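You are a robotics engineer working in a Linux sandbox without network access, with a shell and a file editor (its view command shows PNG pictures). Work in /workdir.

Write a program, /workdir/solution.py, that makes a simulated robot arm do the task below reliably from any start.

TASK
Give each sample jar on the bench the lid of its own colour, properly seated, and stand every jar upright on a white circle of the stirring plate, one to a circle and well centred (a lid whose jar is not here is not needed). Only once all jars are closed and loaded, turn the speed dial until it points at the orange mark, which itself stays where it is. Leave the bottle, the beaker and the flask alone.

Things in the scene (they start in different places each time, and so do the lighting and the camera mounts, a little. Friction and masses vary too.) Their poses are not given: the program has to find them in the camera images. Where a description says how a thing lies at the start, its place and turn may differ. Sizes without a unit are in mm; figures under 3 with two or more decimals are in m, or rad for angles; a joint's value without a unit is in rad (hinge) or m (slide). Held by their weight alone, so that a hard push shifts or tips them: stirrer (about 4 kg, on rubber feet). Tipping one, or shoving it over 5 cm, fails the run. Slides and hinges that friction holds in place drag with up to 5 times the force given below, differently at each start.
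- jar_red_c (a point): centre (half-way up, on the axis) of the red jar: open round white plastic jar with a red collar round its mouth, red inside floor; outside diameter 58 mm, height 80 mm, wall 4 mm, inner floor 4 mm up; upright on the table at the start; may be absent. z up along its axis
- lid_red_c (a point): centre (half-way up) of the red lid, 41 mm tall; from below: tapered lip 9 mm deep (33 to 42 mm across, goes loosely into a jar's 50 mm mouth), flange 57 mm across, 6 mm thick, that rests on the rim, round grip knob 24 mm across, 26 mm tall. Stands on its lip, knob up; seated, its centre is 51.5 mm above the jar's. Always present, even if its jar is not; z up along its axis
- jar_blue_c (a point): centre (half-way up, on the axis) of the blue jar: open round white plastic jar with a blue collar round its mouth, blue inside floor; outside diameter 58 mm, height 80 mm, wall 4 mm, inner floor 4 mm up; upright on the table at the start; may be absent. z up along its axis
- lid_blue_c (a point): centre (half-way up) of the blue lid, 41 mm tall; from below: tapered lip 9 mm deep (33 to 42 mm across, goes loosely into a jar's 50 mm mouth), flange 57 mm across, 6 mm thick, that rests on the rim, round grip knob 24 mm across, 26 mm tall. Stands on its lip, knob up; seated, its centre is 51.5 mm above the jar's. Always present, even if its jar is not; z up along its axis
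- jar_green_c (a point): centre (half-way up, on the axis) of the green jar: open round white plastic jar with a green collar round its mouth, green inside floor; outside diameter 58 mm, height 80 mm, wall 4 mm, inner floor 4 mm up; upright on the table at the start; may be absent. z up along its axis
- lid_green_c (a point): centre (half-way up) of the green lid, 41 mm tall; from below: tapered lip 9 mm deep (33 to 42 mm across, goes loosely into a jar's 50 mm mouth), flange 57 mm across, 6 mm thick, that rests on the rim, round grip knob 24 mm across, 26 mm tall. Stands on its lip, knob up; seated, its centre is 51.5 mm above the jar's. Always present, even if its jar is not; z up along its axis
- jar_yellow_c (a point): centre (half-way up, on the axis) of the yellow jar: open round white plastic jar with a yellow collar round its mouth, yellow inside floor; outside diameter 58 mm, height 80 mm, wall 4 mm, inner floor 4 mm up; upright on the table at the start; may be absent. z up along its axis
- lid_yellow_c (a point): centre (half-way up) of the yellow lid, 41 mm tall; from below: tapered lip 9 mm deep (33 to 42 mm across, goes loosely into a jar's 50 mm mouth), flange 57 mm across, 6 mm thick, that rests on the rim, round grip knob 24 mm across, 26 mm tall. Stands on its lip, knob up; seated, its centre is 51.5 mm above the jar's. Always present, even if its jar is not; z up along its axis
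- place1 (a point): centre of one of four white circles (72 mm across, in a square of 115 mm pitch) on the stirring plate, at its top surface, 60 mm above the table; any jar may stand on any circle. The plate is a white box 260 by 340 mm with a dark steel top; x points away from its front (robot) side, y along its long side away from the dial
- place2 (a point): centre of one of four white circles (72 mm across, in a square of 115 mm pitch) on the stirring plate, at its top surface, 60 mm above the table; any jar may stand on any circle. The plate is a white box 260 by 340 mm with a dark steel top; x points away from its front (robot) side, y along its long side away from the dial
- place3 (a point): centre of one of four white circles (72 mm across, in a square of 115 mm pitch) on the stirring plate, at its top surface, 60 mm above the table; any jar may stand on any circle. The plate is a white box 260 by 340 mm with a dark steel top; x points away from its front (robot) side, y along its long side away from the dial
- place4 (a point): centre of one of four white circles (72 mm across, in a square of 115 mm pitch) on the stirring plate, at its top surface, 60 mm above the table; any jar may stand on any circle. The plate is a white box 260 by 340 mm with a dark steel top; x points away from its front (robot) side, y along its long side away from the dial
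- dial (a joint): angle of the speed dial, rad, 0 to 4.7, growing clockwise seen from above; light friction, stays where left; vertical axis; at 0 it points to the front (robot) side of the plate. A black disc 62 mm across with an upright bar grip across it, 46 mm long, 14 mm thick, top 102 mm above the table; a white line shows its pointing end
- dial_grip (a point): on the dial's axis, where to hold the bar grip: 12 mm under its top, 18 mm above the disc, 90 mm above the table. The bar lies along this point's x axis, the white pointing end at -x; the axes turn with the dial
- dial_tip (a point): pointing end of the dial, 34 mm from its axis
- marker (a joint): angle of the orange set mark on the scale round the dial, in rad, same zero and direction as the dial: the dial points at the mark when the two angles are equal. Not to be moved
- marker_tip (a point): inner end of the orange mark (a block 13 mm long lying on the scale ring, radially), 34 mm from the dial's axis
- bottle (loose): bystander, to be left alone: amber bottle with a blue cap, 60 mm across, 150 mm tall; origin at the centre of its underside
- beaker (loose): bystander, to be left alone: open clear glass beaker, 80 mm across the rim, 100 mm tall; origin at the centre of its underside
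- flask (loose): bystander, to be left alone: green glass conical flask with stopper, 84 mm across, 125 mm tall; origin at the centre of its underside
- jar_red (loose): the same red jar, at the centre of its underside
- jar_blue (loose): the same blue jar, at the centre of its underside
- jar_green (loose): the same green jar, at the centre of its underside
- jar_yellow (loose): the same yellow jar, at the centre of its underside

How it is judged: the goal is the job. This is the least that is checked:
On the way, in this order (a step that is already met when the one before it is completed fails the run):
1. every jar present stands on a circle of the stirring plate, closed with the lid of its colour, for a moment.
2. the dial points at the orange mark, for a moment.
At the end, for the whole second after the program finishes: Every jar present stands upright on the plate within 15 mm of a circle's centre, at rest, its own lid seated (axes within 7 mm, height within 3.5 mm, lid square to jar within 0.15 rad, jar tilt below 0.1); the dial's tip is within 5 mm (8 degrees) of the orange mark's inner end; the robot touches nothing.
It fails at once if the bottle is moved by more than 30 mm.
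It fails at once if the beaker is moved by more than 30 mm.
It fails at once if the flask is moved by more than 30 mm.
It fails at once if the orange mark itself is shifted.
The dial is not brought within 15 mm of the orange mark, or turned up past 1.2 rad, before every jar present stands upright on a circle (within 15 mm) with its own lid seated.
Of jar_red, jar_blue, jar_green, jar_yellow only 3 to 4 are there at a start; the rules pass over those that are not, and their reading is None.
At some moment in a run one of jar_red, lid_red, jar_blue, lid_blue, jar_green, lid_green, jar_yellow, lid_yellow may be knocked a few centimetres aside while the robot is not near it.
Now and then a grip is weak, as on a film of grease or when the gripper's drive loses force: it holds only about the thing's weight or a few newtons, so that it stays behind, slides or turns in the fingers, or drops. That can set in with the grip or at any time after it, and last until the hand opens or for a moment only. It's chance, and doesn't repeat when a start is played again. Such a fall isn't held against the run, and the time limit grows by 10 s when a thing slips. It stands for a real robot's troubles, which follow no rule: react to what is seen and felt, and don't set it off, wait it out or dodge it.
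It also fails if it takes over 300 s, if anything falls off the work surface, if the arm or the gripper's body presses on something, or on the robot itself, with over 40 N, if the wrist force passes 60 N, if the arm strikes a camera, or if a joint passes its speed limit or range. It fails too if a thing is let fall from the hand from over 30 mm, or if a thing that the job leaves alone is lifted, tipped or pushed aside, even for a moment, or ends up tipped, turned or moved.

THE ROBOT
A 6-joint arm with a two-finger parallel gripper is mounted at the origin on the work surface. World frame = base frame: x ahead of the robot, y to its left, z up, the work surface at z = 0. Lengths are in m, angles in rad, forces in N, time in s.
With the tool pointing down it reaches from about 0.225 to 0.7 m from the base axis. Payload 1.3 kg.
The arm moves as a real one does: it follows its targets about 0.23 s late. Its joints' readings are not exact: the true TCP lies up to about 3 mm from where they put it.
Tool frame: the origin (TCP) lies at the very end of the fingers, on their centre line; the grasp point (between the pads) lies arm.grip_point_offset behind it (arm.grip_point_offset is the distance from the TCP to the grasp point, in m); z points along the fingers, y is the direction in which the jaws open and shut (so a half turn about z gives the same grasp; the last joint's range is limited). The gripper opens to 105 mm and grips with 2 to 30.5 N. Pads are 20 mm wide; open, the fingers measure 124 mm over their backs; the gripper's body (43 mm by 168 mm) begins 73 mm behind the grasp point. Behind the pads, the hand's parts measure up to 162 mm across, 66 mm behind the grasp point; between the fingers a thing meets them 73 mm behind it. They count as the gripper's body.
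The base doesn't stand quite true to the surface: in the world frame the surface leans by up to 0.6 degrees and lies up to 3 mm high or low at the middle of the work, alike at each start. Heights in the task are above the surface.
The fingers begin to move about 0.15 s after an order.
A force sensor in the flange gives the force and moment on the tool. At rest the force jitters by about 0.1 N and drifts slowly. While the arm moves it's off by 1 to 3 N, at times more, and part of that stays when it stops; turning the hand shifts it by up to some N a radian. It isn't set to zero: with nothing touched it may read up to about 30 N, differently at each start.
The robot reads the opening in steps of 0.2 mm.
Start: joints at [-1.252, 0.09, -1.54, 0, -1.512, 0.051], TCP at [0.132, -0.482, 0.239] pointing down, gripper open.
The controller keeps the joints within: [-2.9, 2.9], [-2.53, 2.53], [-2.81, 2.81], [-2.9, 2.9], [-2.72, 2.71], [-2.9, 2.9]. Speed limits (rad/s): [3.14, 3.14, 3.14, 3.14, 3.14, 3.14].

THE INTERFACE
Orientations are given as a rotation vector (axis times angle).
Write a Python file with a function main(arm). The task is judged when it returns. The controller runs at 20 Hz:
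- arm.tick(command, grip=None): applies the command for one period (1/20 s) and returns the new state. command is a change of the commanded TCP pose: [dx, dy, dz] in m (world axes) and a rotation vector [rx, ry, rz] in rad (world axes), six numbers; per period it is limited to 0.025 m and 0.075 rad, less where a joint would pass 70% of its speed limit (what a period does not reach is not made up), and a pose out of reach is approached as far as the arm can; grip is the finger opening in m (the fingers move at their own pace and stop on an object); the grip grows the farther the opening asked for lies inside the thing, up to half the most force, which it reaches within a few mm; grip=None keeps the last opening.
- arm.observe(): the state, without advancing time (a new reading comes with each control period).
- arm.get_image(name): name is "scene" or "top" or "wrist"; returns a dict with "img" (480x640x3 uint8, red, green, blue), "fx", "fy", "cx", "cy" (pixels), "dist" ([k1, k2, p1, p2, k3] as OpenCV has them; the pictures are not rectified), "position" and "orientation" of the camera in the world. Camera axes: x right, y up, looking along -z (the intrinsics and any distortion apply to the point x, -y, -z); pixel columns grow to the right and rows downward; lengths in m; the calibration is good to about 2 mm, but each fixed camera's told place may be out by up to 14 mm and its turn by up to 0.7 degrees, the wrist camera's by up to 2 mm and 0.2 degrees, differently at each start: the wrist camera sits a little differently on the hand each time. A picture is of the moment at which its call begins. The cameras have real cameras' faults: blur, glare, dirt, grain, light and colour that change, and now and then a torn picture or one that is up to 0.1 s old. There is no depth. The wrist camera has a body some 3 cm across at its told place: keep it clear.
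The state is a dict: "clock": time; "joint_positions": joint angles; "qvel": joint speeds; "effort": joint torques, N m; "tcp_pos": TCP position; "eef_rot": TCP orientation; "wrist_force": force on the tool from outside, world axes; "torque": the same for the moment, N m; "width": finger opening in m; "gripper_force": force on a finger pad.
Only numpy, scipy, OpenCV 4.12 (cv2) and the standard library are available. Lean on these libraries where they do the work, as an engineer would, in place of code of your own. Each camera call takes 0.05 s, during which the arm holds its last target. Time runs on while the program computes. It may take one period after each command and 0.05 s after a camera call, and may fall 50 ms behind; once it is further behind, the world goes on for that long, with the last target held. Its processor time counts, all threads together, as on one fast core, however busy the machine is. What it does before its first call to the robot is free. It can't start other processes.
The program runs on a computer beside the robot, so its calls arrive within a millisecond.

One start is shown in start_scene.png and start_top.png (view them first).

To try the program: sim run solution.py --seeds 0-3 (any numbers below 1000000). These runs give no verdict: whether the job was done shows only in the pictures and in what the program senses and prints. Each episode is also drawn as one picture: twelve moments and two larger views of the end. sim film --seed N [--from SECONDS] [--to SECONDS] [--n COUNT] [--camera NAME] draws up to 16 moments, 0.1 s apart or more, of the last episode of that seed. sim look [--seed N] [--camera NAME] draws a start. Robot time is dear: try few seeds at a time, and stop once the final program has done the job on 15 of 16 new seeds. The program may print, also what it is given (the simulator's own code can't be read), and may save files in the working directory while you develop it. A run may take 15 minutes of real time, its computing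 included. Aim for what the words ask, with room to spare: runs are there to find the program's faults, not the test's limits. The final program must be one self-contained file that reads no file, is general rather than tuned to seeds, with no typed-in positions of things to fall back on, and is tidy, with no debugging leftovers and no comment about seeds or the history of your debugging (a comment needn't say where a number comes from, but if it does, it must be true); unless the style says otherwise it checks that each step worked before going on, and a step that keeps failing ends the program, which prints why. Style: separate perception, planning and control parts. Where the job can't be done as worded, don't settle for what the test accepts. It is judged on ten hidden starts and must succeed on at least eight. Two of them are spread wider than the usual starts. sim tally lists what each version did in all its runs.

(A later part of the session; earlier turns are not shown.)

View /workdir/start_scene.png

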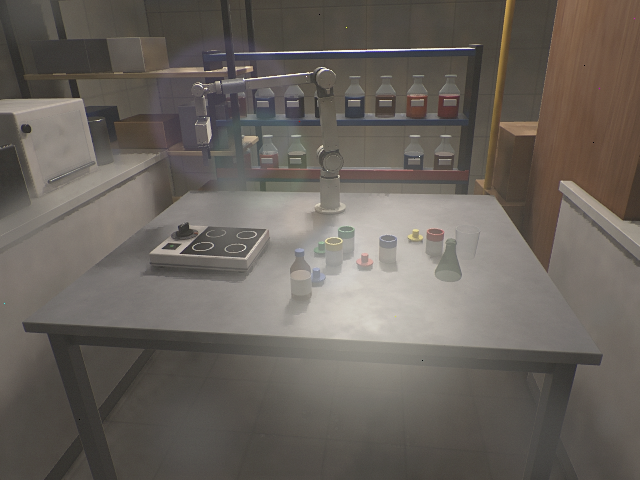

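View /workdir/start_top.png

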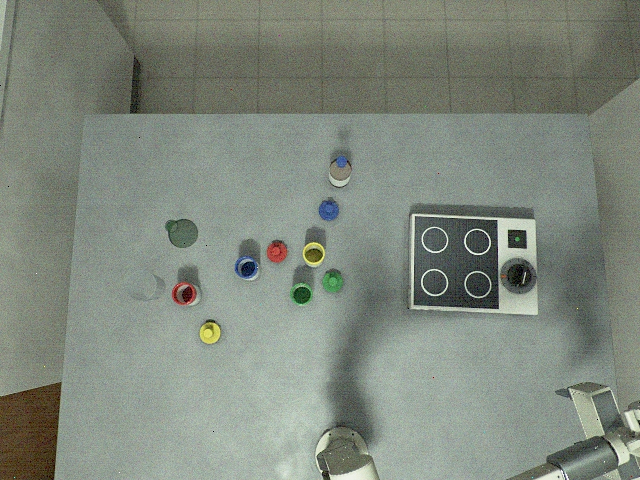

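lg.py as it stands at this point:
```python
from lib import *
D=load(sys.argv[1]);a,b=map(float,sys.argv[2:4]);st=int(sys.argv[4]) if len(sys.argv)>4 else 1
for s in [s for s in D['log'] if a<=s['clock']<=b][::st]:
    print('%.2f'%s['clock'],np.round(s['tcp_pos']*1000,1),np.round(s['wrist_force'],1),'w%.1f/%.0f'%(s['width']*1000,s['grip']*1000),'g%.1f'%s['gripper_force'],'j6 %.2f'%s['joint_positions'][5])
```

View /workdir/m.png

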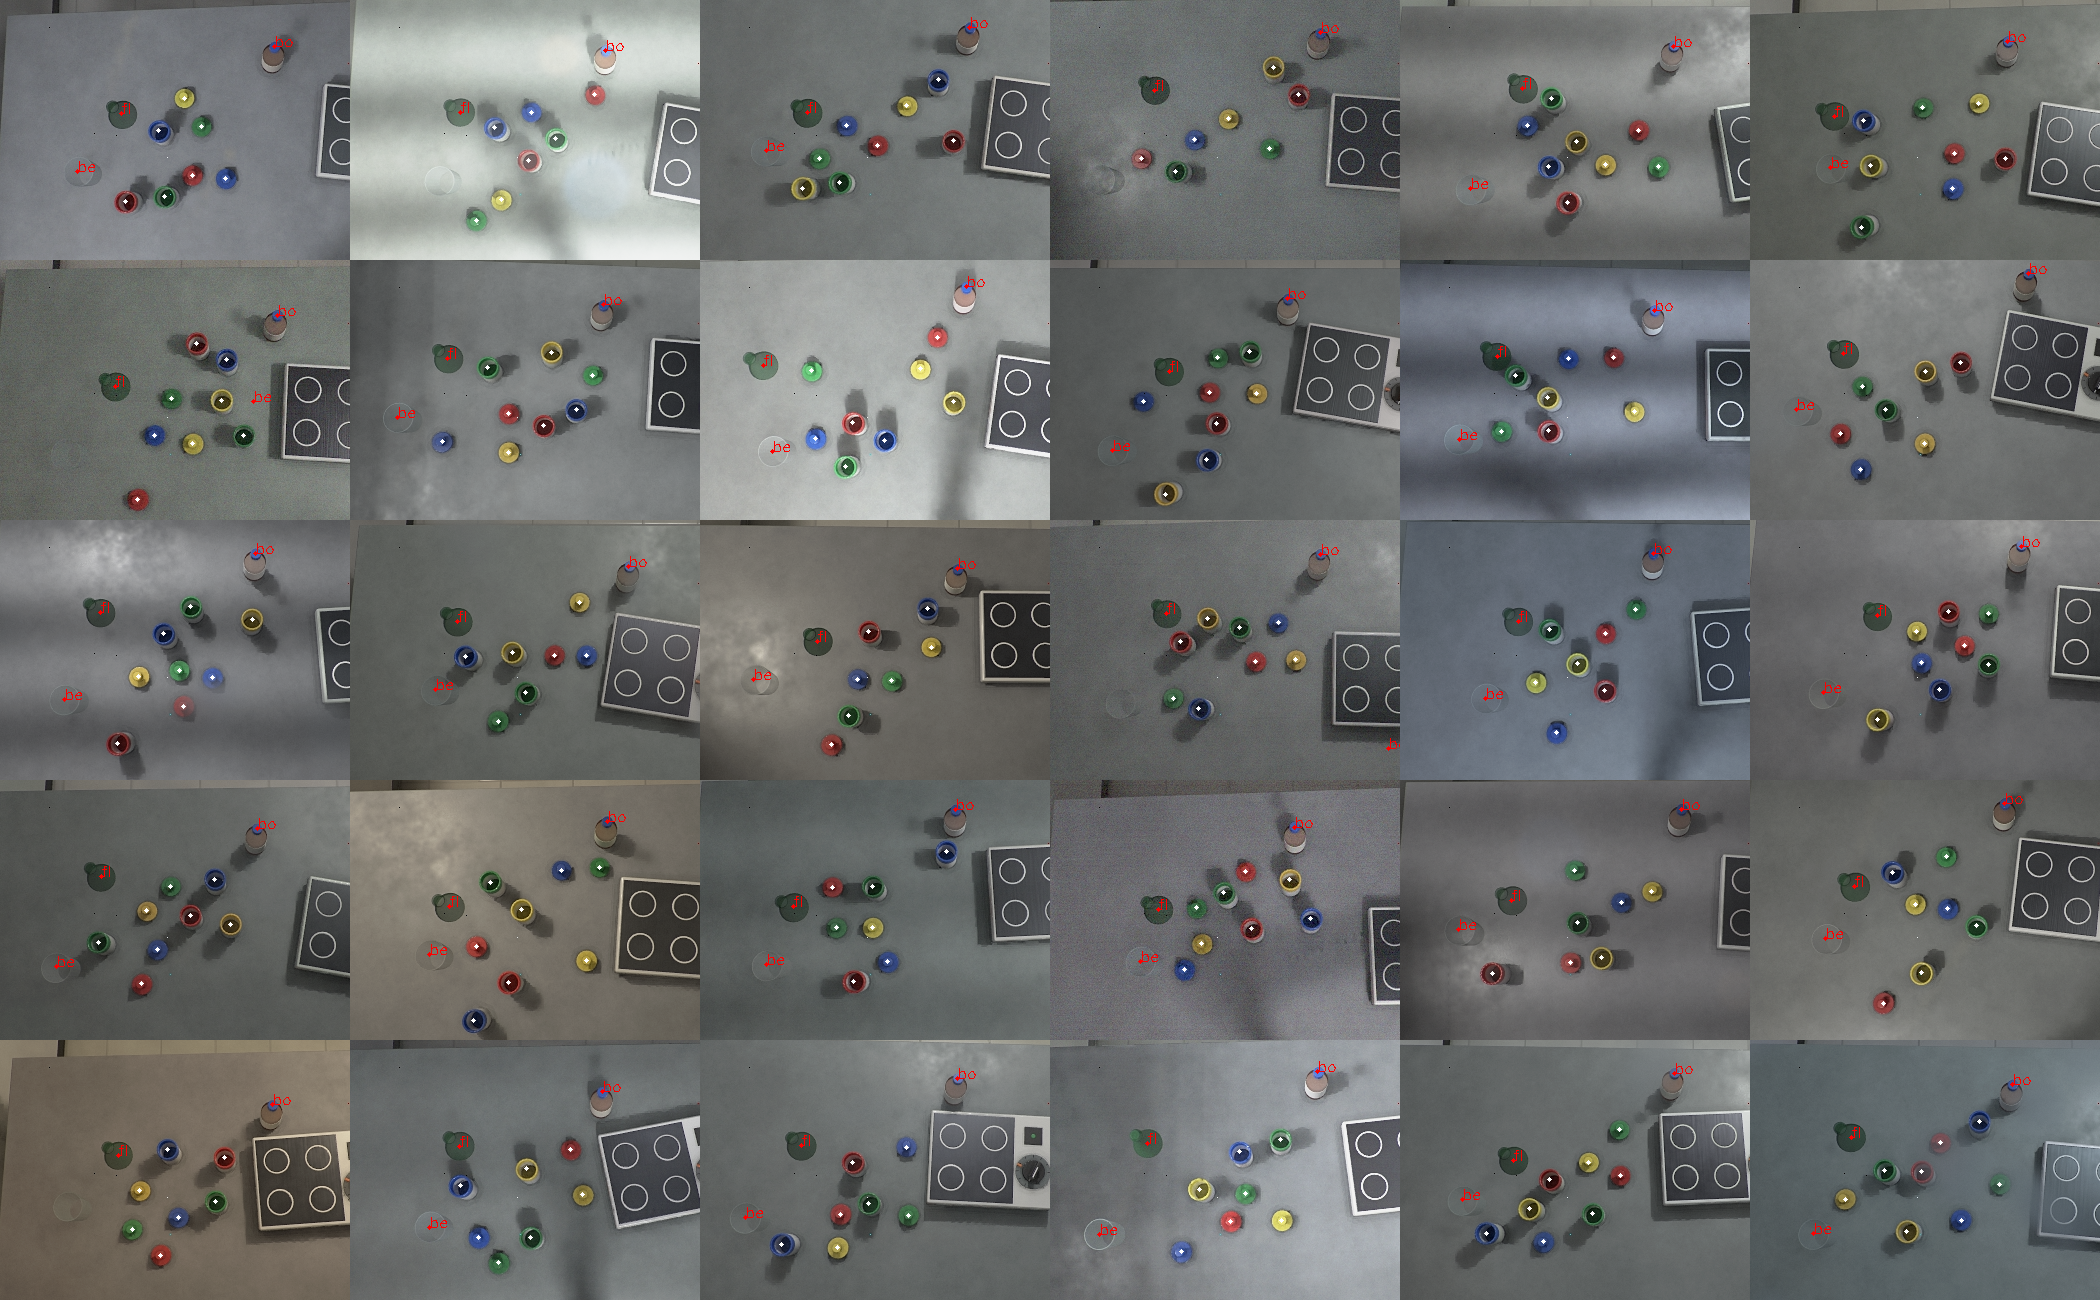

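```bash
cd /workdir; cat > inj.py <<'E'

# ---- fault injection: lay things on their side ----
_TODO=globals().get('_TODO',[('jar',0),('lid',0)])
def _lay(job,key,turn):
    item=job.items[key]; r=job.robot
    seen,grip=job.approach(key)
    if key[0]=='lid':
        job.pick(seen,grip); job.set_aside.__func__
        pitch=-1.2
    else:
        job.pick(seen,grip); pitch=-1.15
    rest=plan_free_place(job.held,r.target,pitch,job.obstacles(),r.camera,lambda p:bearing(p)+np.radians([90,-90,60,-60])+turn)
    job.say(f"INJECT {key} {rest.vector}")
    job.travel(rest.at_height(rest.pos[2]+.025)); job.set_down(rest,start=.014)
    it=r.pose.carry(job.held); job.held=None; r.release(.1); r.move(r.target.at_height(.15)); job.last_seen[key]=it.at(.04)
_nh=Job.next_handling
def _n(self):
    st=_nh(self)
    if st and _TODO and st[0].__name__=={'jar':'load','lid':'cap'}[_TODO[0][0]]:
        k,t=_TODO.pop(0); _lay(self,(k,st[1][1]),t); return _nh(self)
    return st
Job.next_handling=_n
E
cat dev.py inj.py > dev2.py; sim run dev2.py --seeds 13; grep -v tint d/r6/v.txt | cut -c1-200
```

```text
seed 13: ran (213.18 s, 1.68 s of it while the program computed)
  peaks (forces smoothed over 0.04 s; joint_speed as a share of its limit): {'wrist_N': 7.64, 'joint_speed': 0.4}
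  printed:
      18.4 s  jars found: red, yellow, green
      27.0 s  INJECT ('jar', 'red') [ 0.3939  0.0772  0.0437 -1.4708 -1.15  ]
      46.5 s  red jar found again, tilted by 85 degrees
      86.4 s  yellow jar loaded, 0.9 mm off centre
     100.3 s  red jar loaded, 0.8 mm off centre
     105.9 s     [grip 6.8 N at [433. 338.  41.]]
     106.6 s  load green jar: the grip is weak
     124.3 s  green jar loaded, 0.6 mm off centre
     131.1 s  INJECT ('lid', 'yellow') [ 0.4618  0.2155  0.0312 -0.6472 -1.2   ]
     147.6 s  yellow lid found again, tilted by 6 degrees
     163.2 s  yellow jar closed; lid 1.0 mm off its axis, touched +0.6 mm from its seat
     180.3 s  red jar closed; lid 0.3 mm off its axis, touched +0.3 mm from its seat
     195.8 s  green jar closed; lid 0.9 mm off its axis, touched +1.0 mm from its seat
     198.9 s  dial at 0.265 rad, mark at 2.559 rad
     208.9 s  dial at 2.548 rad, mark at 2.565 rad
     211.0 s  done: all jars are closed and loaded, and the dial is at the mark
    run 6 cam [-1.3604  0.4947  0.    ] by {'bottle': array([ 0.7824, -0.0539]), 'flask': array([0.6704, 0.4183]), 'beaker': array([0.414, 0.532])}
seed 13 drawn, picture: /workdir/pics/film_8_13.png
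1 run
0.0 refine_plate (Plate(centre=array([ 0.5191, -0.1824,  0.06  ]), yaw=np.float64(-0.10045567414910785)), 1.0)
3.8 refine_plate (Plate(centre=array([ 0.5036, -0.1922,  0.0579]), yaw=np.float64(-0.10068868007980791)), 1.0)
8.4 refine_plate (Plate(centre=array([ 0.5043, -0.1951,  0.0576]), yaw=np.float64(-0.0998876649312937)), 1.0)
11.7 recognise r-jar [635.5   5.9   0. ] tilt0.00 s0.94 | y-lid [582.  204.5   0. ] tilt0.00 s0.95 | y-jar [714.3  73.6   0. ] tilt0.00 s0.95
13.8 recognise g-lid [494.3  88.1   0. ] tilt0.00 s0.97
16.1 recognise r-jar [634.6   5.9   0. ] tilt0.00 s0.96 | r-lid [472.9 450.8   0. ] tilt0.00 s0.96 | y-lid [581.8 204.3   0. ] tilt0.00 s0.91 | y-jar [713.5  73.3   0. ] tilt0.00 s0.95 | g-lid [494.5 
18.4 recognise r-lid [473.7 449.9   0. ] tilt0.00 s0.92 | y-lid [581.6 204.5   0. ] tilt0.00 s0.96 | g-jar [432.2 337.3   0. ] tilt0.00 s0.93 | b-lid [522.9 299.7   0. ] tilt0.00 s0.95
18.4 SAY jars found: red, yellow, green
21.8 recognise r-jar [635.6   5.9   0. ] tilt0.00 s0.97 | y-lid [582.5 203.7   0. ] tilt0.00 s0.98 | g-lid [495.   88.6   0. ] tilt0.00 s0.98
27.0 measure_held r-jar [-0.6 -0.4 41.3] tilt3.14 s0.97 worldtilt 0.00 z 14.6
27.0 SAY INJECT ('jar', 'red') [ 0.3939  0.0772  0.0437 -1.4708 -1.15  ]
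41.8 recognise y-lid [581.1 202.9   0. ] tilt0.00 s0.97 | g-lid [494.2  86.9   0. ] tilt0.00 s0.98
44.2 recognise g-lid [493.3  86.9   0. ] tilt0.00 s0.98 | b-lid [522.5 298.6   0. ] tilt0.00 s0.98
46.5 recognise r-lid [473.6 450.1  -0. ] tilt0.00 s0.96 | y-lid [581.3 202.9   0. ] tilt0.00 s0.94 | g-jar [432.8 339.6   0. ] tilt0.00 s0.91 | g-lid [494.1  87.5   0. ] tilt0.00 s0.97 | b-lid [524.6 
46.5 measure_fallen r-jar [400.2  45.4  25.2] tilt1.49 s0.93 axis [-0.12    0.9895  0.0812]
46.5 SAY red jar found again, tilted by 85 degrees
46.5 plan_righting [0.3963 0.0771 0.0208 1.6915 0.8   ] [ 0.3906  0.0863  0.0315  1.7708 -0.6896]
69.9 recognise r-jar [402.8 138.2   0. ] tilt0.00 s0.93 | y-lid [581.2 203.7   0. ] tilt0.00 s0.95 | g-lid [493.6  87.9   0. ] tilt0.00 s0.97
73.7 recognise y-jar [714.5  73.7   0. ] tilt0.00 s0.96 | g-lid [495.   88.9   0. ] tilt0.00 s0.98
78.7 measure_held y-jar [-0.3 -0.1 40.1] tilt3.14 s0.98 worldtilt 0.00 z 13.9
81.9 measure_held y-jar [-0.3 -0.1 40.1] tilt3.14 s0.97 worldtilt 0.00 z 77.6
86.4 recognise y-jar [ 555.9 -257.3   57.7] tilt0.00 s0.89
86.4 SAY yellow jar loaded, 0.9 mm off centre
88.8 recognise r-jar [402.7 138.9  -0. ] tilt0.00 s0.94
92.8 measure_held r-jar [-0.2  0.1 40.1] tilt3.14 s0.97 worldtilt 0.00 z 14.9
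95.8 measure_held r-jar [-0.2  0.1 40.1] tilt3.14 s0.98 worldtilt 0.00 z 78.0
100.3 recognise r-jar [ 567.7 -142.3   57.7] tilt0.00 s0.88 | y-jar [ 555.6 -257.    57.7] tilt0.00 s0.95 | g-lid [494.4  87.8  -0. ] tilt0.00 s0.96
100.3 SAY red jar loaded, 0.8 mm off centre
102.9 recognise g-jar [433.  338.2   0. ] tilt0.00 s0.95
105.9 SAY    [grip 6.8 N at [433. 338.  41.]]
106.6 SAY load green jar: the grip is weak
112.1 recognise g-jar [432.7 337.1   0. ] tilt0.00 s0.96
116.2 measure_held g-jar [-0.2  0.1 40.1] tilt3.14 s0.93 worldtilt 0.00 z 15.0
119.9 measure_held g-jar [-0.2  0.1 40.1] tilt3.14 s0.93 worldtilt 0.00 z 77.6
124.3 recognise g-jar [ 453.1 -130.8   57.7] tilt0.00 s0.91
124.3 SAY green jar loaded, 0.6 mm off centre
126.6 recognise y-lid [582.2 203.8   0. ] tilt0.00 s0.93 | g-lid [494.3  88.4   0. ] tilt0.00 s0.98 | b-lid [523.4 300.3   0. ] tilt0.00 s0.97
131.1 measure_held y-lid [-0.2  0.  23.1] tilt3.14 s0.95 worldtilt 0.00 z 15.2
131.1 SAY INJECT ('lid', 'yellow') [ 0.4618  0.2155  0.0312 -0.6472 -1.2   ]
144.4 recognise r-lid [473.1 450.3   0. ] tilt0.00 s0.96 | y-lid [499.4 182.6   0. ] tilt0.00 s0.92 | g-lid [494.4  87.7   0. ] tilt0.00 s0.98 | b-lid [523. 299.   0.] tilt0.00 s0.95
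145.9 recognise y-lid [499.6 182.3  -0. ] tilt0.00 s0.93 | b-lid [523.8 299.2   0. ] tilt0.00 s0.97
147.6 recognise y-lid [499.4 184.5   0. ] tilt0.00 s0.94 | b-lid [523.1 299.5   0. ] tilt0.00 s0.94
147.6 measure_fallen y-lid [498.9 183.9   1.8] tilt0.11 s0.94 axis [ 0.076  -0.0773  0.9941]
147.6 SAY yellow lid found again, tilted by 6 degrees
149.5 recognise y-lid [500.1 183.3   0. ] tilt0.00 s0.94 | g-lid [494.1  87.8   0. ] tilt0.00 s0.98 | b-lid [523.3 298.9   0. ] tilt0.00 s0.83
154.0 measure_held y-lid [-0.2  0.  23. ] tilt3.14 s0.95 worldtilt 0.00 z 15.3
157.3 measure_held y-lid [-0.2  0.  23. ] tilt3.14 s0.95 worldtilt 0.00 z 164.5
163.2 recognise y-closed [ 556.5 -256.6   57.7] tilt0.00 s0.95
163.2 SAY yellow jar closed; lid 1.0 mm off its axis, touched +0.6 mm from its seat
166.3 recognise r-lid [473.9 449.    0. ] tilt0.00 s0.93
171.0 measure_held r-lid [-0.1  0.1 23. ] tilt3.14 s0.94 worldtilt 0.00 z 16.6
174.4 measure_held r-lid [-0.1  0.1 23. ] tilt3.14 s0.95 worldtilt 0.00 z 164.2
180.3 recognise r-closed [ 569.  -142.2   57.7] tilt0.00 s0.94 | g-lid [494.7  88.    0. ] tilt0.00 s0.91 | g-jar [ 452.8 -130.1   57.7] tilt0.00 s0.95
180.3 SAY red jar closed; lid 0.3 mm off its axis, touched +0.3 mm from its seat
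182.4 recognise g-lid [494.2  87.9   0. ] tilt0.00 s0.98
186.9 measure_held g-lid [-0.2  0.1 23. ] tilt3.14 s0.94 worldtilt 0.00 z 14.3
189.9 measure_held g-lid [-0.2  0.1 23. ] tilt3.14 s0.77 worldtilt 0.00 z 164.2
195.8 recognise r-closed [ 568.9 -142.7   57.7] tilt0.00 s0.96 | g-closed [ 454.3 -130.7   57.7] tilt0.00 s0.97
195.8 SAY green jar closed; lid 0.9 mm off its axis, touched +1.0 mm from its seat
197.3 recognise r-closed [ 569.5 -142.5   57.7] tilt0.00 s0.95 | y-closed [ 557.2 -258.2   57.7] tilt0.00 s0.94 | g-closed [ 453.5 -129.7   57.7] tilt0.00 s0.93
198.9 read_dial [ 0.4 -0.9  0. ] 2.776 0.483
198.9 SAY dial at 0.265 rad, mark at 2.559 rad
208.9 read_dial [ 0.7 -0.8  0. ] 0.493 0.477
208.9 SAY dial at 2.548 rad, mark at 2.565 rad
211.0 recognise r-closed [ 569.4 -142.2   57.7] tilt0.00 s0.95 | y-closed [ 557.6 -257.7   57.7] tilt0.00 s0.94 | g-closed [ 453.4 -130.1   57.7] tilt0.00 s0.93
211.0 SAY done: all jars are closed and loaded, and the dial is at the mark
```

```bash
cd /workdir; python3 lg.py 6 46 70 10; sim film --seed 13 --from 48 --to 69 --n 16 --camera top
```

```text
46.02 [464.4 194.7 251.3] [-4.1 42.3 11.9] w100.1/100 g0.0 j6 1.92
46.52 [464.8 194.7 251.3] [-3.2 42.2 11.9] w100.1/100 g0.0 j6 1.92
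47.33 [465.1 192.6 246.8] [-4.1 43.2 12.6] w76.1/76 g0.0 j6 1.84
47.83 [455.3 175.7 222.8] [-3.9 39.6 12.6] w76.0/76 g0.0 j6 1.37
48.33 [444.6 156.8 196.9] [-2.9 39.3 12.9] w76.0/76 g0.0 j6 0.84
48.83 [433.8 137.8 170.9] [-2.5 38.6 11.8] w76.0/76 g0.0 j6 0.31
49.33 [423. 119. 145.] [ 0.6 38.2 11.8] w76.0/76 g0.0 j6 -0.22
49.83 [412.2 100.3 118.9] [ 1.5 38.9 13.2] w76.0/76 g0.0 j6 -0.76
50.33 [401.5  81.9  93.5] [ 2.9 39.1 12. ] w76.0/76 g0.0 j6 -1.28
50.83 [397.1  76.6  86.2] [ 3.5 40.1 12.2] w76.0/76 g0.0 j6 -1.44
51.33 [397.7  75.8  88.7] [ 2.3 40.3 12.3] w76.0/76 g0.0 j6 -1.35
51.83 [394.6  75.   86. ] [ 2.5 41.4 12. ] w76.0/76 g0.0 j6 -1.07
52.33 [395.   74.9  86.3] [ 2.3 43.4 11.6] w76.0/76 g0.0 j6 -0.85
52.83 [396.3  76.2  86.2] [ 1.9 44.1 11.2] w76.0/76 g0.0 j6 -0.76
53.33 [398.3  77.8  72.7] [ 2.  45.  11.9] w76.0/76 g0.0 j6 -0.74
53.83 [396.4  76.6  28.8] [ 2.4 45.  10.7] w76.0/76 g0.0 j6 -0.68
54.33 [396.6  76.8  22.3] [ 1.9 44.7 11.2] w76.0/76 g0.0 j6 -0.67
54.83 [396.6  76.7  22.1] [ 1.9 44.5 11.2] w58.7/38 g15.2 j6 -0.67
55.33 [396.1  76.3  22.3] [ 2.4 43.9  9.4] w58.7/38 g15.2 j6 -0.67
55.83 [395.9  76.1  36. ] [ 2.  43.8  9.9] w58.7/38 g15.2 j6 -0.69
56.33 [395.8  76.   44.5] [ 1.9 44.4  9.6] w58.7/38 g15.2 j6 -0.70
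56.83 [397.   76.8  49.5] [ 2.2 43.3  9.6] w58.7/38 g15.2 j6 -0.80
57.33 [396.6  76.4  54.5] [ 2.5 42.9 10.8] w58.7/38 g15.2 j6 -1.04
57.83 [396.6  76.1  56.7] [ 2.9 40.8 10.9] w58.7/38 g15.2 j6 -1.34
58.33 [396.6  76.6  56.2] [ 2.4 39.8 10.9] w58.7/38 g15.2 j6 -1.44
58.83 [395.1  78.8  56.5] [ 1.8 39.9 11.1] w58.7/38 g15.2 j6 -1.46
59.33 [391.   85.5  57.8] [ 3.1 40.2 10.2] w58.7/38 g15.2 j6 -1.49
59.83 [388.   86.3  56. ] [ 3.6 39.  10.4] w58.7/38 g15.2 j6 -1.63
60.33 [388.   86.3  54.9] [ 2.3 38.1  9.8] w58.7/38 g15.2 j6 -1.95
60.83 [388.9  86.2  56.3] [ 3.4 37.3  8.4] w58.7/38 g15.2 j6 -2.18
61.33 [390.6  85.9  57.1] [ 3.3 37.4  8. ] w58.7/38 g15.2 j6 -2.21
61.83 [392.   85.5  48.3] [ 3.6 36.9  8.3] w58.7/38 g15.2 j6 -2.22
62.33 [391.   85.6  46.9] [ 2.9 37.3  9.3] w58.7/38 g15.2 j6 -2.22
62.83 [390.8  85.8  41.1] [ 3.3 37.5  9.1] w58.7/38 g15.2 j6 -2.23
63.33 [391.   85.8  34.1] [ 3.2 36.7 12.1] w58.7/38 g15.2 j6 -2.24
63.83 [390.3  85.7  33. ] [ 3.8 37.6 10.4] w74.9/77 g0.0 j6 -2.24
64.33 [390.4  85.5  35.9] [ 3.3 38.1  9.9] w76.7/77 g0.0 j6 -2.24
64.83 [391.   85.5  83.4] [ 3.5 37.4  9.5] w76.7/77 g0.0 j6 -2.17
65.33 [390.5  85.6 104.9] [ 2.7 37.   9.7] w98.8/100 g0.0 j6 -2.13
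65.83 [391.5  85.7 106.3] [ 3.8 37.8 11.4] w100.1/100 g0.0 j6 -1.96
66.33 [391.3  85.8 106.5] [ 3.3 39.4 11.5] w100.1/100 g0.0 j6 -1.68
66.83 [391.3  86.1 106.2] [ 2.6 40.  11.5] w100.1/100 g0.0 j6 -1.50
67.33 [390.9  85.6 105.5] [ 2.4 40.2 12.1] w100.1/100 g0.0 j6 -1.49
67.83 [389.3  85.3 125.3] [ 2.6 40.9 11.1] w100.1/100 g0.0 j6 -1.49
68.33 [391.2  85.8 211.9] [ 1.5 40.4 12.9] w100.1/100 g0.0 j6 -1.49
68.83 [394.5  88.5 236.1] [ 2.4 40.9 12.3] w100.1/100 g0.0 j6 -1.49
69.33 [408.3  98.1 250.7] [ 2.3 40.3 11.6] w100.1/100 g0.0 j6 -1.48
69.83 [408.8  98.5 251.3] [ 2.8 40.3 12.3] w100.1/100 g0.0 j6 -1.48
picture: /workdir/pics/part_0_13.png
```

View /workdir/pics/part_0_13.png

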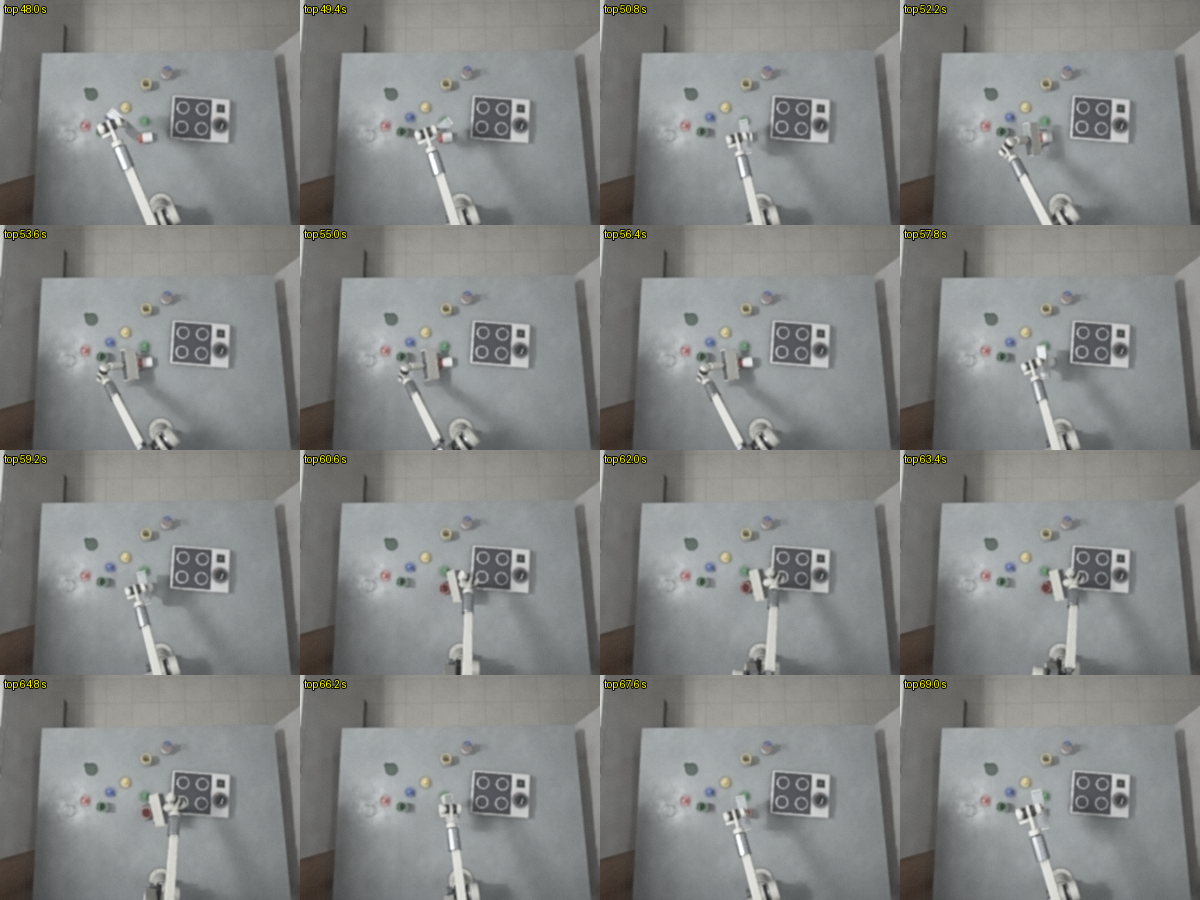

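```bash
cd /workdir; sim film --seed 13 --from 62 --to 70 --n 16 --camera wrist
```

View /workdir/pics/part_1_13.png

```text
picture: /workdir/pics/part_1_13.png
```

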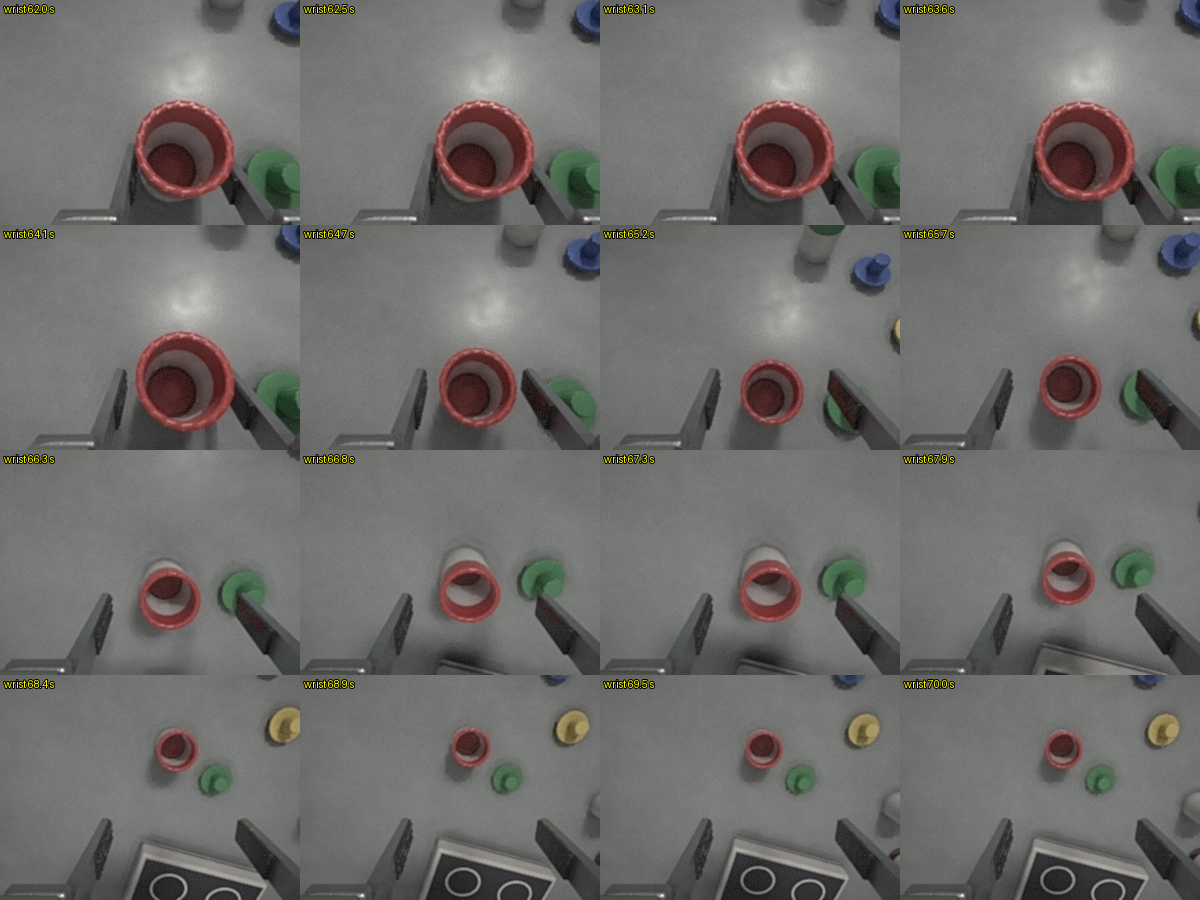

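```bash
cd /workdir; cat > inj2.py <<'E'

# ---- fault injection: drop in mid-carry ----
_DROPS=[('jar',0.10,0.3),('lid',0.13,0.3),('lid',0.17,0.095),('lid',0.09,0.4)]
_step2=Robot.step
def _st2(self,pose=None):
    j=_J[0]
    if _DROPS and j.held and self.gripped_width and j.held.kind==_DROPS[0][0] and abs(self.target.pitch)<.1 and j.held.tilt>3:
        p=self.state['tcp_pos']
        if p[2]>_DROPS[0][1] and min(apart(p,c) for c in j.plate.circles)<_DROPS[0][2] and np.abs(self.state['qvel']).max()>.15:
            _DROPS.pop(0); j.say(f'INJECT drop {np.round(p*1000)}'); self.opening=self.gripped_width+.012; self.gripped_width=None
            for i in range(5): _step2(self,pose)
            raise StepFailed('it slipped out of the fingers')
    _step2(self,pose)
Robot.step=_st2
E
cat dev.py inj2.py > dev2.py; sim run dev2.py --seeds 21; grep -v tint d/r7/v.txt | grep -v 'held' | cut -c1-200
```

```text
seed 21: stopped at 300.01 s: out of time (300.01 s, 1.72 s of it while the program computed)
  peaks (forces smoothed over 0.04 s; joint_speed as a share of its limit): {'wrist_N': 6.3, 'joint_speed': 0.49}
  printed:
    Traceback (most recent call last):
      File "/workdir/dev2.py", line 1517, in main
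        try: _main(a)
             ~~~~~^^^
      File "/workdir/dev2.py", line 1476, in main
        job.run()
        ~~~~~~~^^
      File "/workdir/dev2.py", line 1466, in run
        reason = self.attempt(*step)
      File "/workdir/dev2.py", line 1454, in attempt
        action(*arguments)
        ~~~~~~^^^^^^^^^^^^
      File "/workdir/dev2.py", line 1353, in stand_up
        self.travel(rest.at_height(rest.pos[2] + 0.025))
        ~~~~~~~~~~~^^^^^^^^^^^^^^^^^^^^^^^^^^^^^^^^^^^^^
      File "/workdir/dev2.py", line 1021, in travel
        robot.follow(path, 0.25 if self.held else 0.35)
        ~~~~~~~~~~~~^^^^^^^^^^^^^^^^^^^^^^^^^^^^^^^^^^^
      File "/workdir/dev2.py", line 877, in follow
        self.step(Pose.of(row))
        ~~~~~~~~~^^^^^^^^^^^^^^
      File "/workdir/dev2.py", line 1559, in _st2
        _step2(self,pose)
        ~~~~~~^^^^^^^^^^^
      File "/workdir/dev2.py", line 1543, in _st
        _step(self,pose)
        ~~~~~^^^^^^^^^^^
      File "/workdir/dev2.py", line 868, in step
        self.state = self.arm.tick(command, self.opening)
                     ~~~~~~~~~~~~~^^^^^^^^^^^^^^^^^^^^^^^
      File "/workdir/dev2.py", line 1488, in tick
        st=s.a.tick(c,g); s.log.append(dict(st,grip=g)); return st
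    Over: ended
      18.9 s  jars found: red, yellow, green
      28.9 s  INJECT drop [616.  64. 102.]
      29.1 s  load red jar: it slipped out of the fingers
      38.1 s  red jar found again, tilted by 87 degrees
      76.5 s  red jar loaded, 0.9 mm off centre
      91.1 s  yellow jar loaded, 0.9 mm off centre
     106.0 s  green jar loaded, 0.6 mm off centre
     116.1 s  INJECT drop [563.  58. 136.]
     116.3 s  cap red jar: it slipped out of the fingers
     123.0 s  red lid found again, tilted by 122 degrees
     141.8 s  red lid found again, tilted by 121 degrees
     168.9 s  red lid found again, tilted by 178 degrees
     199.3 s  red lid found again, tilted by 121 degrees
     229.1 s  red lid found again, tilted by 174 degrees
     259.8 s  red lid found again, tilted by 121 degrees
     289.7 s  red lid found again, tilted by 178 degrees
    Traceback (most recent call last):
      File "/workdir/dev2.py", line 1517, in main
        try: _main(a)
             ~~~~~^^^
      File "/workdir/dev2.py", line 1476, in main
        job.run()
        ~~~~~~~^^
      File "/workdir/dev2.py", line 1466, in run
        reason = self.attempt(*step)
      File "/workdir/dev2.py", line 1454, in attempt
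        action(*arguments)
        ~~~~~~^^^^^^^^^^^^
      File "/workdir/dev2.py", line 1353, in stand_up
        self.travel(rest.at_height(rest.pos[2] + 0.025))
        ~~~~~~~~~~~^^^^^^^^^^^^^^^^^^^^^^^^^^^^^^^^^^^^^
      File "/workdir/dev2.py", line 1021, in travel
        robot.follow(path, 0.25 if self.held else 0.35)
        ~~~~~~~~~~~~^^^^^^^^^^^^^^^^^^^^^^^^^^^^^^^^^^^
      File "/workdir/dev2.py", line 877, in follow
        self.step(Pose.of(row))
        ~~~~~~~~~^^^^^^^^^^^^^^
      File "/workdir/dev2.py", line 1559, in _st2
        _step2(self,pose)
        ~~~~~~^^^^^^^^^^^
      File "/workdir/dev2.py", line 1543, in _st
        _step(self,pose)
        ~~~~~^^^^^^^^^^^
      File "/workdir/dev2.py", line 868, in step
        self.state = self.arm.tick(command, self.opening)
                     ~~~~~~~~~~~~~^^^^^^^^^^^^^^^^^^^^^^^
      File "/workdir/dev2.py", line 1488, in tick
        st=s.a.tick(c,g); s.log.append(dict(st,grip=g)); return st
    Over: ended
    
    run 7 cam [-1.0619 -0.434   0.    ] by {'bottle': array([ 0.8385, -0.0833]), 'flask': array([0.6397, 0.4325]), 'beaker': array([0.464, 0.516])}
    Exception ignored in: <_io.TextIOWrapper mode='rw' encoding='UTF-8'>
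    Traceback (most recent call last):
    BrokenPipeError: [Errno 32] Broken pipe
seed 21 drawn, picture: /workdir/pics/film_9_21.png
1 run
0.0 refine_plate (Plate(centre=array([ 0.6385, -0.1188,  0.06  ]), yaw=np.float64(-0.16833375396221922)), 1.0)
4.3 refine_plate (Plate(centre=array([ 0.6223, -0.1288,  0.0575]), yaw=np.float64(-0.16820259171600965)), 1.0)
9.0 refine_plate (Plate(centre=array([ 0.621 , -0.1308,  0.0574]), yaw=np.float64(-0.1675162574853828)), 1.0)
12.1 recognise r-jar [608.8  91.7   0. ] tilt0.00 s0.96 | y-jar [581.6 188.6   0. ] tilt0.00 s0.94 | g-jar [474.4 290.9   0. ] tilt0.00 s0.96
14.4 recognise y-lid [388.4 188.3   0. ] tilt0.00 s0.90 | b-lid [312.2 362.2   0. ] tilt0.00 s0.96
16.7 recognise r-lid [408.8 424.2   0. ] tilt0.00 s0.95 | y-lid [387.  188.3   0. ] tilt0.00 s0.93 | y-jar [582.1 187.    0. ] tilt0.00 s0.96 | g-jar [473.7 289.2   0. ] tilt0.00 s0.92 | g-lid [543.9 
18.9 recognise y-lid [387.2 187.2   0. ] tilt0.00 s0.93 | g-jar [475.2 288.3   0. ] tilt0.00 s0.86 | b-lid [312.7 361.1   0. ] tilt0.00 s0.95
18.9 SAY jars found: red, yellow, green
22.4 recognise r-jar [609.5  92.    0. ] tilt0.00 s0.97 | y-jar [582.3 188.4   0. ] tilt0.00 s0.96
28.9 SAY INJECT drop [616.  64. 102.]
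29.1 SAY load red jar: it slipped out of the fingers
33.5 recognise 
35.5 recognise y-lid [387.8 188.5   0. ] tilt0.00 s0.93 | y-jar [582.1 188.4   0. ] tilt0.00 s0.96 | g-lid [544.3 371.4   0. ] tilt0.00 s0.97
38.1 recognise r-lid [408.4 424.9  -0. ] tilt0.00 s0.96 | y-lid [388.2 188.8   0. ] tilt0.00 s0.96 | y-jar [581.1 187.8   0. ] tilt0.00 s0.95 | g-jar [473.8 290.1  -0. ] tilt0.00 s0.95
38.1 measure_fallen r-jar [643.   88.1  28.2] tilt1.52 s0.91 axis [0.3424 0.9382 0.0499]
38.1 SAY red jar found again, tilted by 87 degrees
38.1 plan_righting [0.6556 0.1226 0.0197 1.2208 0.3   ] [ 0.5064  0.1193  0.0388  1.7708 -1.05  ]
61.0 recognise r-jar [510.4 103.8   0. ] tilt0.00 s0.93 | y-jar [582.2 187.8   0. ] tilt0.00 s0.95 | y-lid [387.4 188.9   0. ] tilt0.00 s0.92
64.0 recognise r-jar [510.5 105.1   0. ] tilt0.00 s0.96
76.5 recognise r-jar [ 669.6 -195.9   57.4] tilt0.00 s0.90
76.5 SAY red jar loaded, 0.9 mm off centre
78.8 recognise r-lid [452.9 405.4   0. ] tilt0.00 s0.97 | y-lid [387.3 188.    0. ] tilt0.00 s0.96 | y-jar [581.9 188.    0. ] tilt0.00 s0.95 | g-lid [544.5 370.7   0. ] tilt0.00 s0.97
91.1 recognise r-jar [ 669.3 -196.1   57.4] tilt0.00 s0.95 | y-jar [688.8 -82.4  57.4] tilt0.00 s0.86
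91.1 SAY yellow jar loaded, 0.9 mm off centre
93.5 recognise r-lid [452.7 405.5   0. ] tilt0.00 s0.96 | y-lid [387.3 187.9   0. ] tilt0.00 s0.96 | g-jar [474.4 289.6   0. ] tilt0.00 s0.97
106.0 recognise g-jar [575.1 -63.2  57.4] tilt0.00 s0.91
106.0 SAY green jar loaded, 0.6 mm off centre
108.5 recognise r-lid [452.6 404.7   0. ] tilt0.00 s0.94 | g-lid [544.  370.2   0. ] tilt0.00 s0.98 | b-lid [311.5 361.3   0. ] tilt0.00 s0.98
116.1 SAY INJECT drop [563.  58. 136.]
116.3 SAY cap red jar: it slipped out of the fingers
119.7 recognise y-lid [387.8 189.3   0. ] tilt0.00 s0.94 | g-jar [573.9 -63.8  57.4] tilt0.00 s0.92
121.3 recognise y-lid [387.8 188.5   0. ] tilt0.00 s0.93 | g-lid [544.4 370.9   0. ] tilt0.00 s0.96
123.0 recognise y-lid [387.9 188.4   0. ] tilt0.00 s0.96
123.0 measure_fallen r-lid [600.2  93.8  29.3] tilt2.13 s0.94 axis [ 0.5704 -0.6247 -0.5334]
123.0 SAY red lid found again, tilted by 122 degrees
123.0 plan_righting [ 0.6071  0.0863  0.0169 -0.8308  0.    ] [0.586  0.1291 0.0196 1.7708 0.    ]
138.2 recognise y-lid [386.7 188.9   0. ] tilt0.00 s0.94
139.9 recognise y-jar [689.  -82.9  57.4] tilt0.00 s0.91
141.8 recognise g-jar [576.1 -64.3  57.4] tilt0.00 s0.96
141.8 measure_fallen r-lid [588.  119.8  28.5] tilt2.10 s0.95 axis [-0.1538  0.8471 -0.5087]
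141.8 SAY red lid found again, tilted by 121 degrees
141.8 plan_righting [0.5869 0.1257 0.0183 1.7504 0.8   ] [ 0.5897  0.1111  0.0127 -1.3708 -1.05  ]
165.3 recognise r-lid [587.7 120.4   0. ] tilt0.00 s0.96 | g-lid [544.2 371.4   0. ] tilt0.00 s0.98
167.1 recognise r-lid [586.4 120.1   0. ] tilt0.00 s0.96 | y-lid [386.6 187.1   0. ] tilt0.00 s0.92 | b-lid [312.8 362.6   0. ] tilt0.00 s0.96
168.9 recognise r-lid [588.4 121.2   0. ] tilt0.00 s0.95 | g-lid [544.3 371.2   0. ] tilt0.00 s0.97
168.9 measure_fallen r-lid [587.2 119.9  23.3] tilt3.10 s0.95 axis [-0.0004  0.0433 -0.9991]
168.9 SAY red lid found again, tilted by 178 degrees
168.9 plan_righting [0.5881 0.1162 0.0072 1.7721 0.8   ] [ 0.5912  0.1029  0.024  -1.3708 -1.05  ]
196.0 recognise r-lid [587.4 123.3   0. ] tilt0.00 s0.89
197.5 recognise y-lid [386.5 187.5   0. ] tilt0.00 s0.92 | b-lid [312.4 363.2   0. ] tilt0.00 s0.95
199.3 recognise g-lid [544.6 371.    0. ] tilt0.00 s0.97
199.3 measure_fallen r-lid [590.6 108.1  28.9] tilt2.12 s0.96 axis [-0.1905  0.8331 -0.5192]
199.3 SAY red lid found again, tilted by 121 degrees
199.3 plan_righting [0.5892 0.1139 0.0185 1.7956 0.8   ] [ 0.5897  0.111   0.0129 -1.3708 -1.05  ]
225.8 recognise r-lid [588.  120.3   0. ] tilt0.00 s0.96 | g-lid [543.7 372.1  -0. ] tilt0.00 s0.97
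227.3 recognise r-lid [586.1 119.3   0. ] tilt0.00 s0.96 | y-lid [386.5 187.4   0. ] tilt0.00 s0.92 | b-lid [312.1 362.7   0. ] tilt0.00 s0.96
229.1 recognise r-lid [588.5 120.3   0. ] tilt0.00 s0.95 | g-lid [544.4 370.8   0. ] tilt0.00 s0.96
229.1 measure_fallen r-lid [588.5 118.8  23.4] tilt3.04 s0.95 axis [-0.0548  0.0816 -0.9952]
229.1 SAY red lid found again, tilted by 174 degrees
229.1 plan_righting [0.5887 0.1156 0.0073 1.77   0.8   ] [ 0.5917  0.1032  0.0238 -1.3708 -1.05  ]
256.2 recognise r-lid [588.4 123.8   0. ] tilt0.00 s0.89
258.0 recognise y-lid [387.3 187.1   0. ] tilt0.00 s0.92 | b-lid [312.9 362.7   0. ] tilt0.00 s0.96
259.8 recognise g-lid [544.1 371.5   0. ] tilt0.00 s0.97
259.8 measure_fallen r-lid [591.3 108.5  29.2] tilt2.11 s0.96 axis [-0.1962  0.8344 -0.5152]
259.8 SAY red lid found again, tilted by 121 degrees
259.8 plan_righting [0.59   0.1143 0.0189 1.8017 0.8   ] [ 0.5897  0.1111  0.0128 -1.3708 -1.05  ]
286.2 recognise r-lid [587.3 119.3   0. ] tilt0.00 s0.96 | g-lid [543.9 371.6   0. ] tilt0.00 s0.97
287.9 recognise r-lid [586.5 119.4   0. ] tilt0.00 s0.96 | y-lid [387.3 188.5   0. ] tilt0.00 s0.92 | b-lid [312.7 362.8  -0. ] tilt0.00 s0.96
289.7 recognise r-lid [588.3 120.    0. ] tilt0.00 s0.95 | g-lid [544.4 370.7   0. ] tilt0.00 s0.97
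289.7 measure_fallen r-lid [586.8 118.9  22.8] tilt3.10 s0.95 axis [ 0.0283  0.0302 -0.9991]
289.7 SAY red lid found again, tilted by 178 degrees
289.7 plan_righting [0.588  0.115  0.0067 1.7706 0.8   ] [ 0.591   0.1028  0.024  -1.3708 -1.05  ]
```

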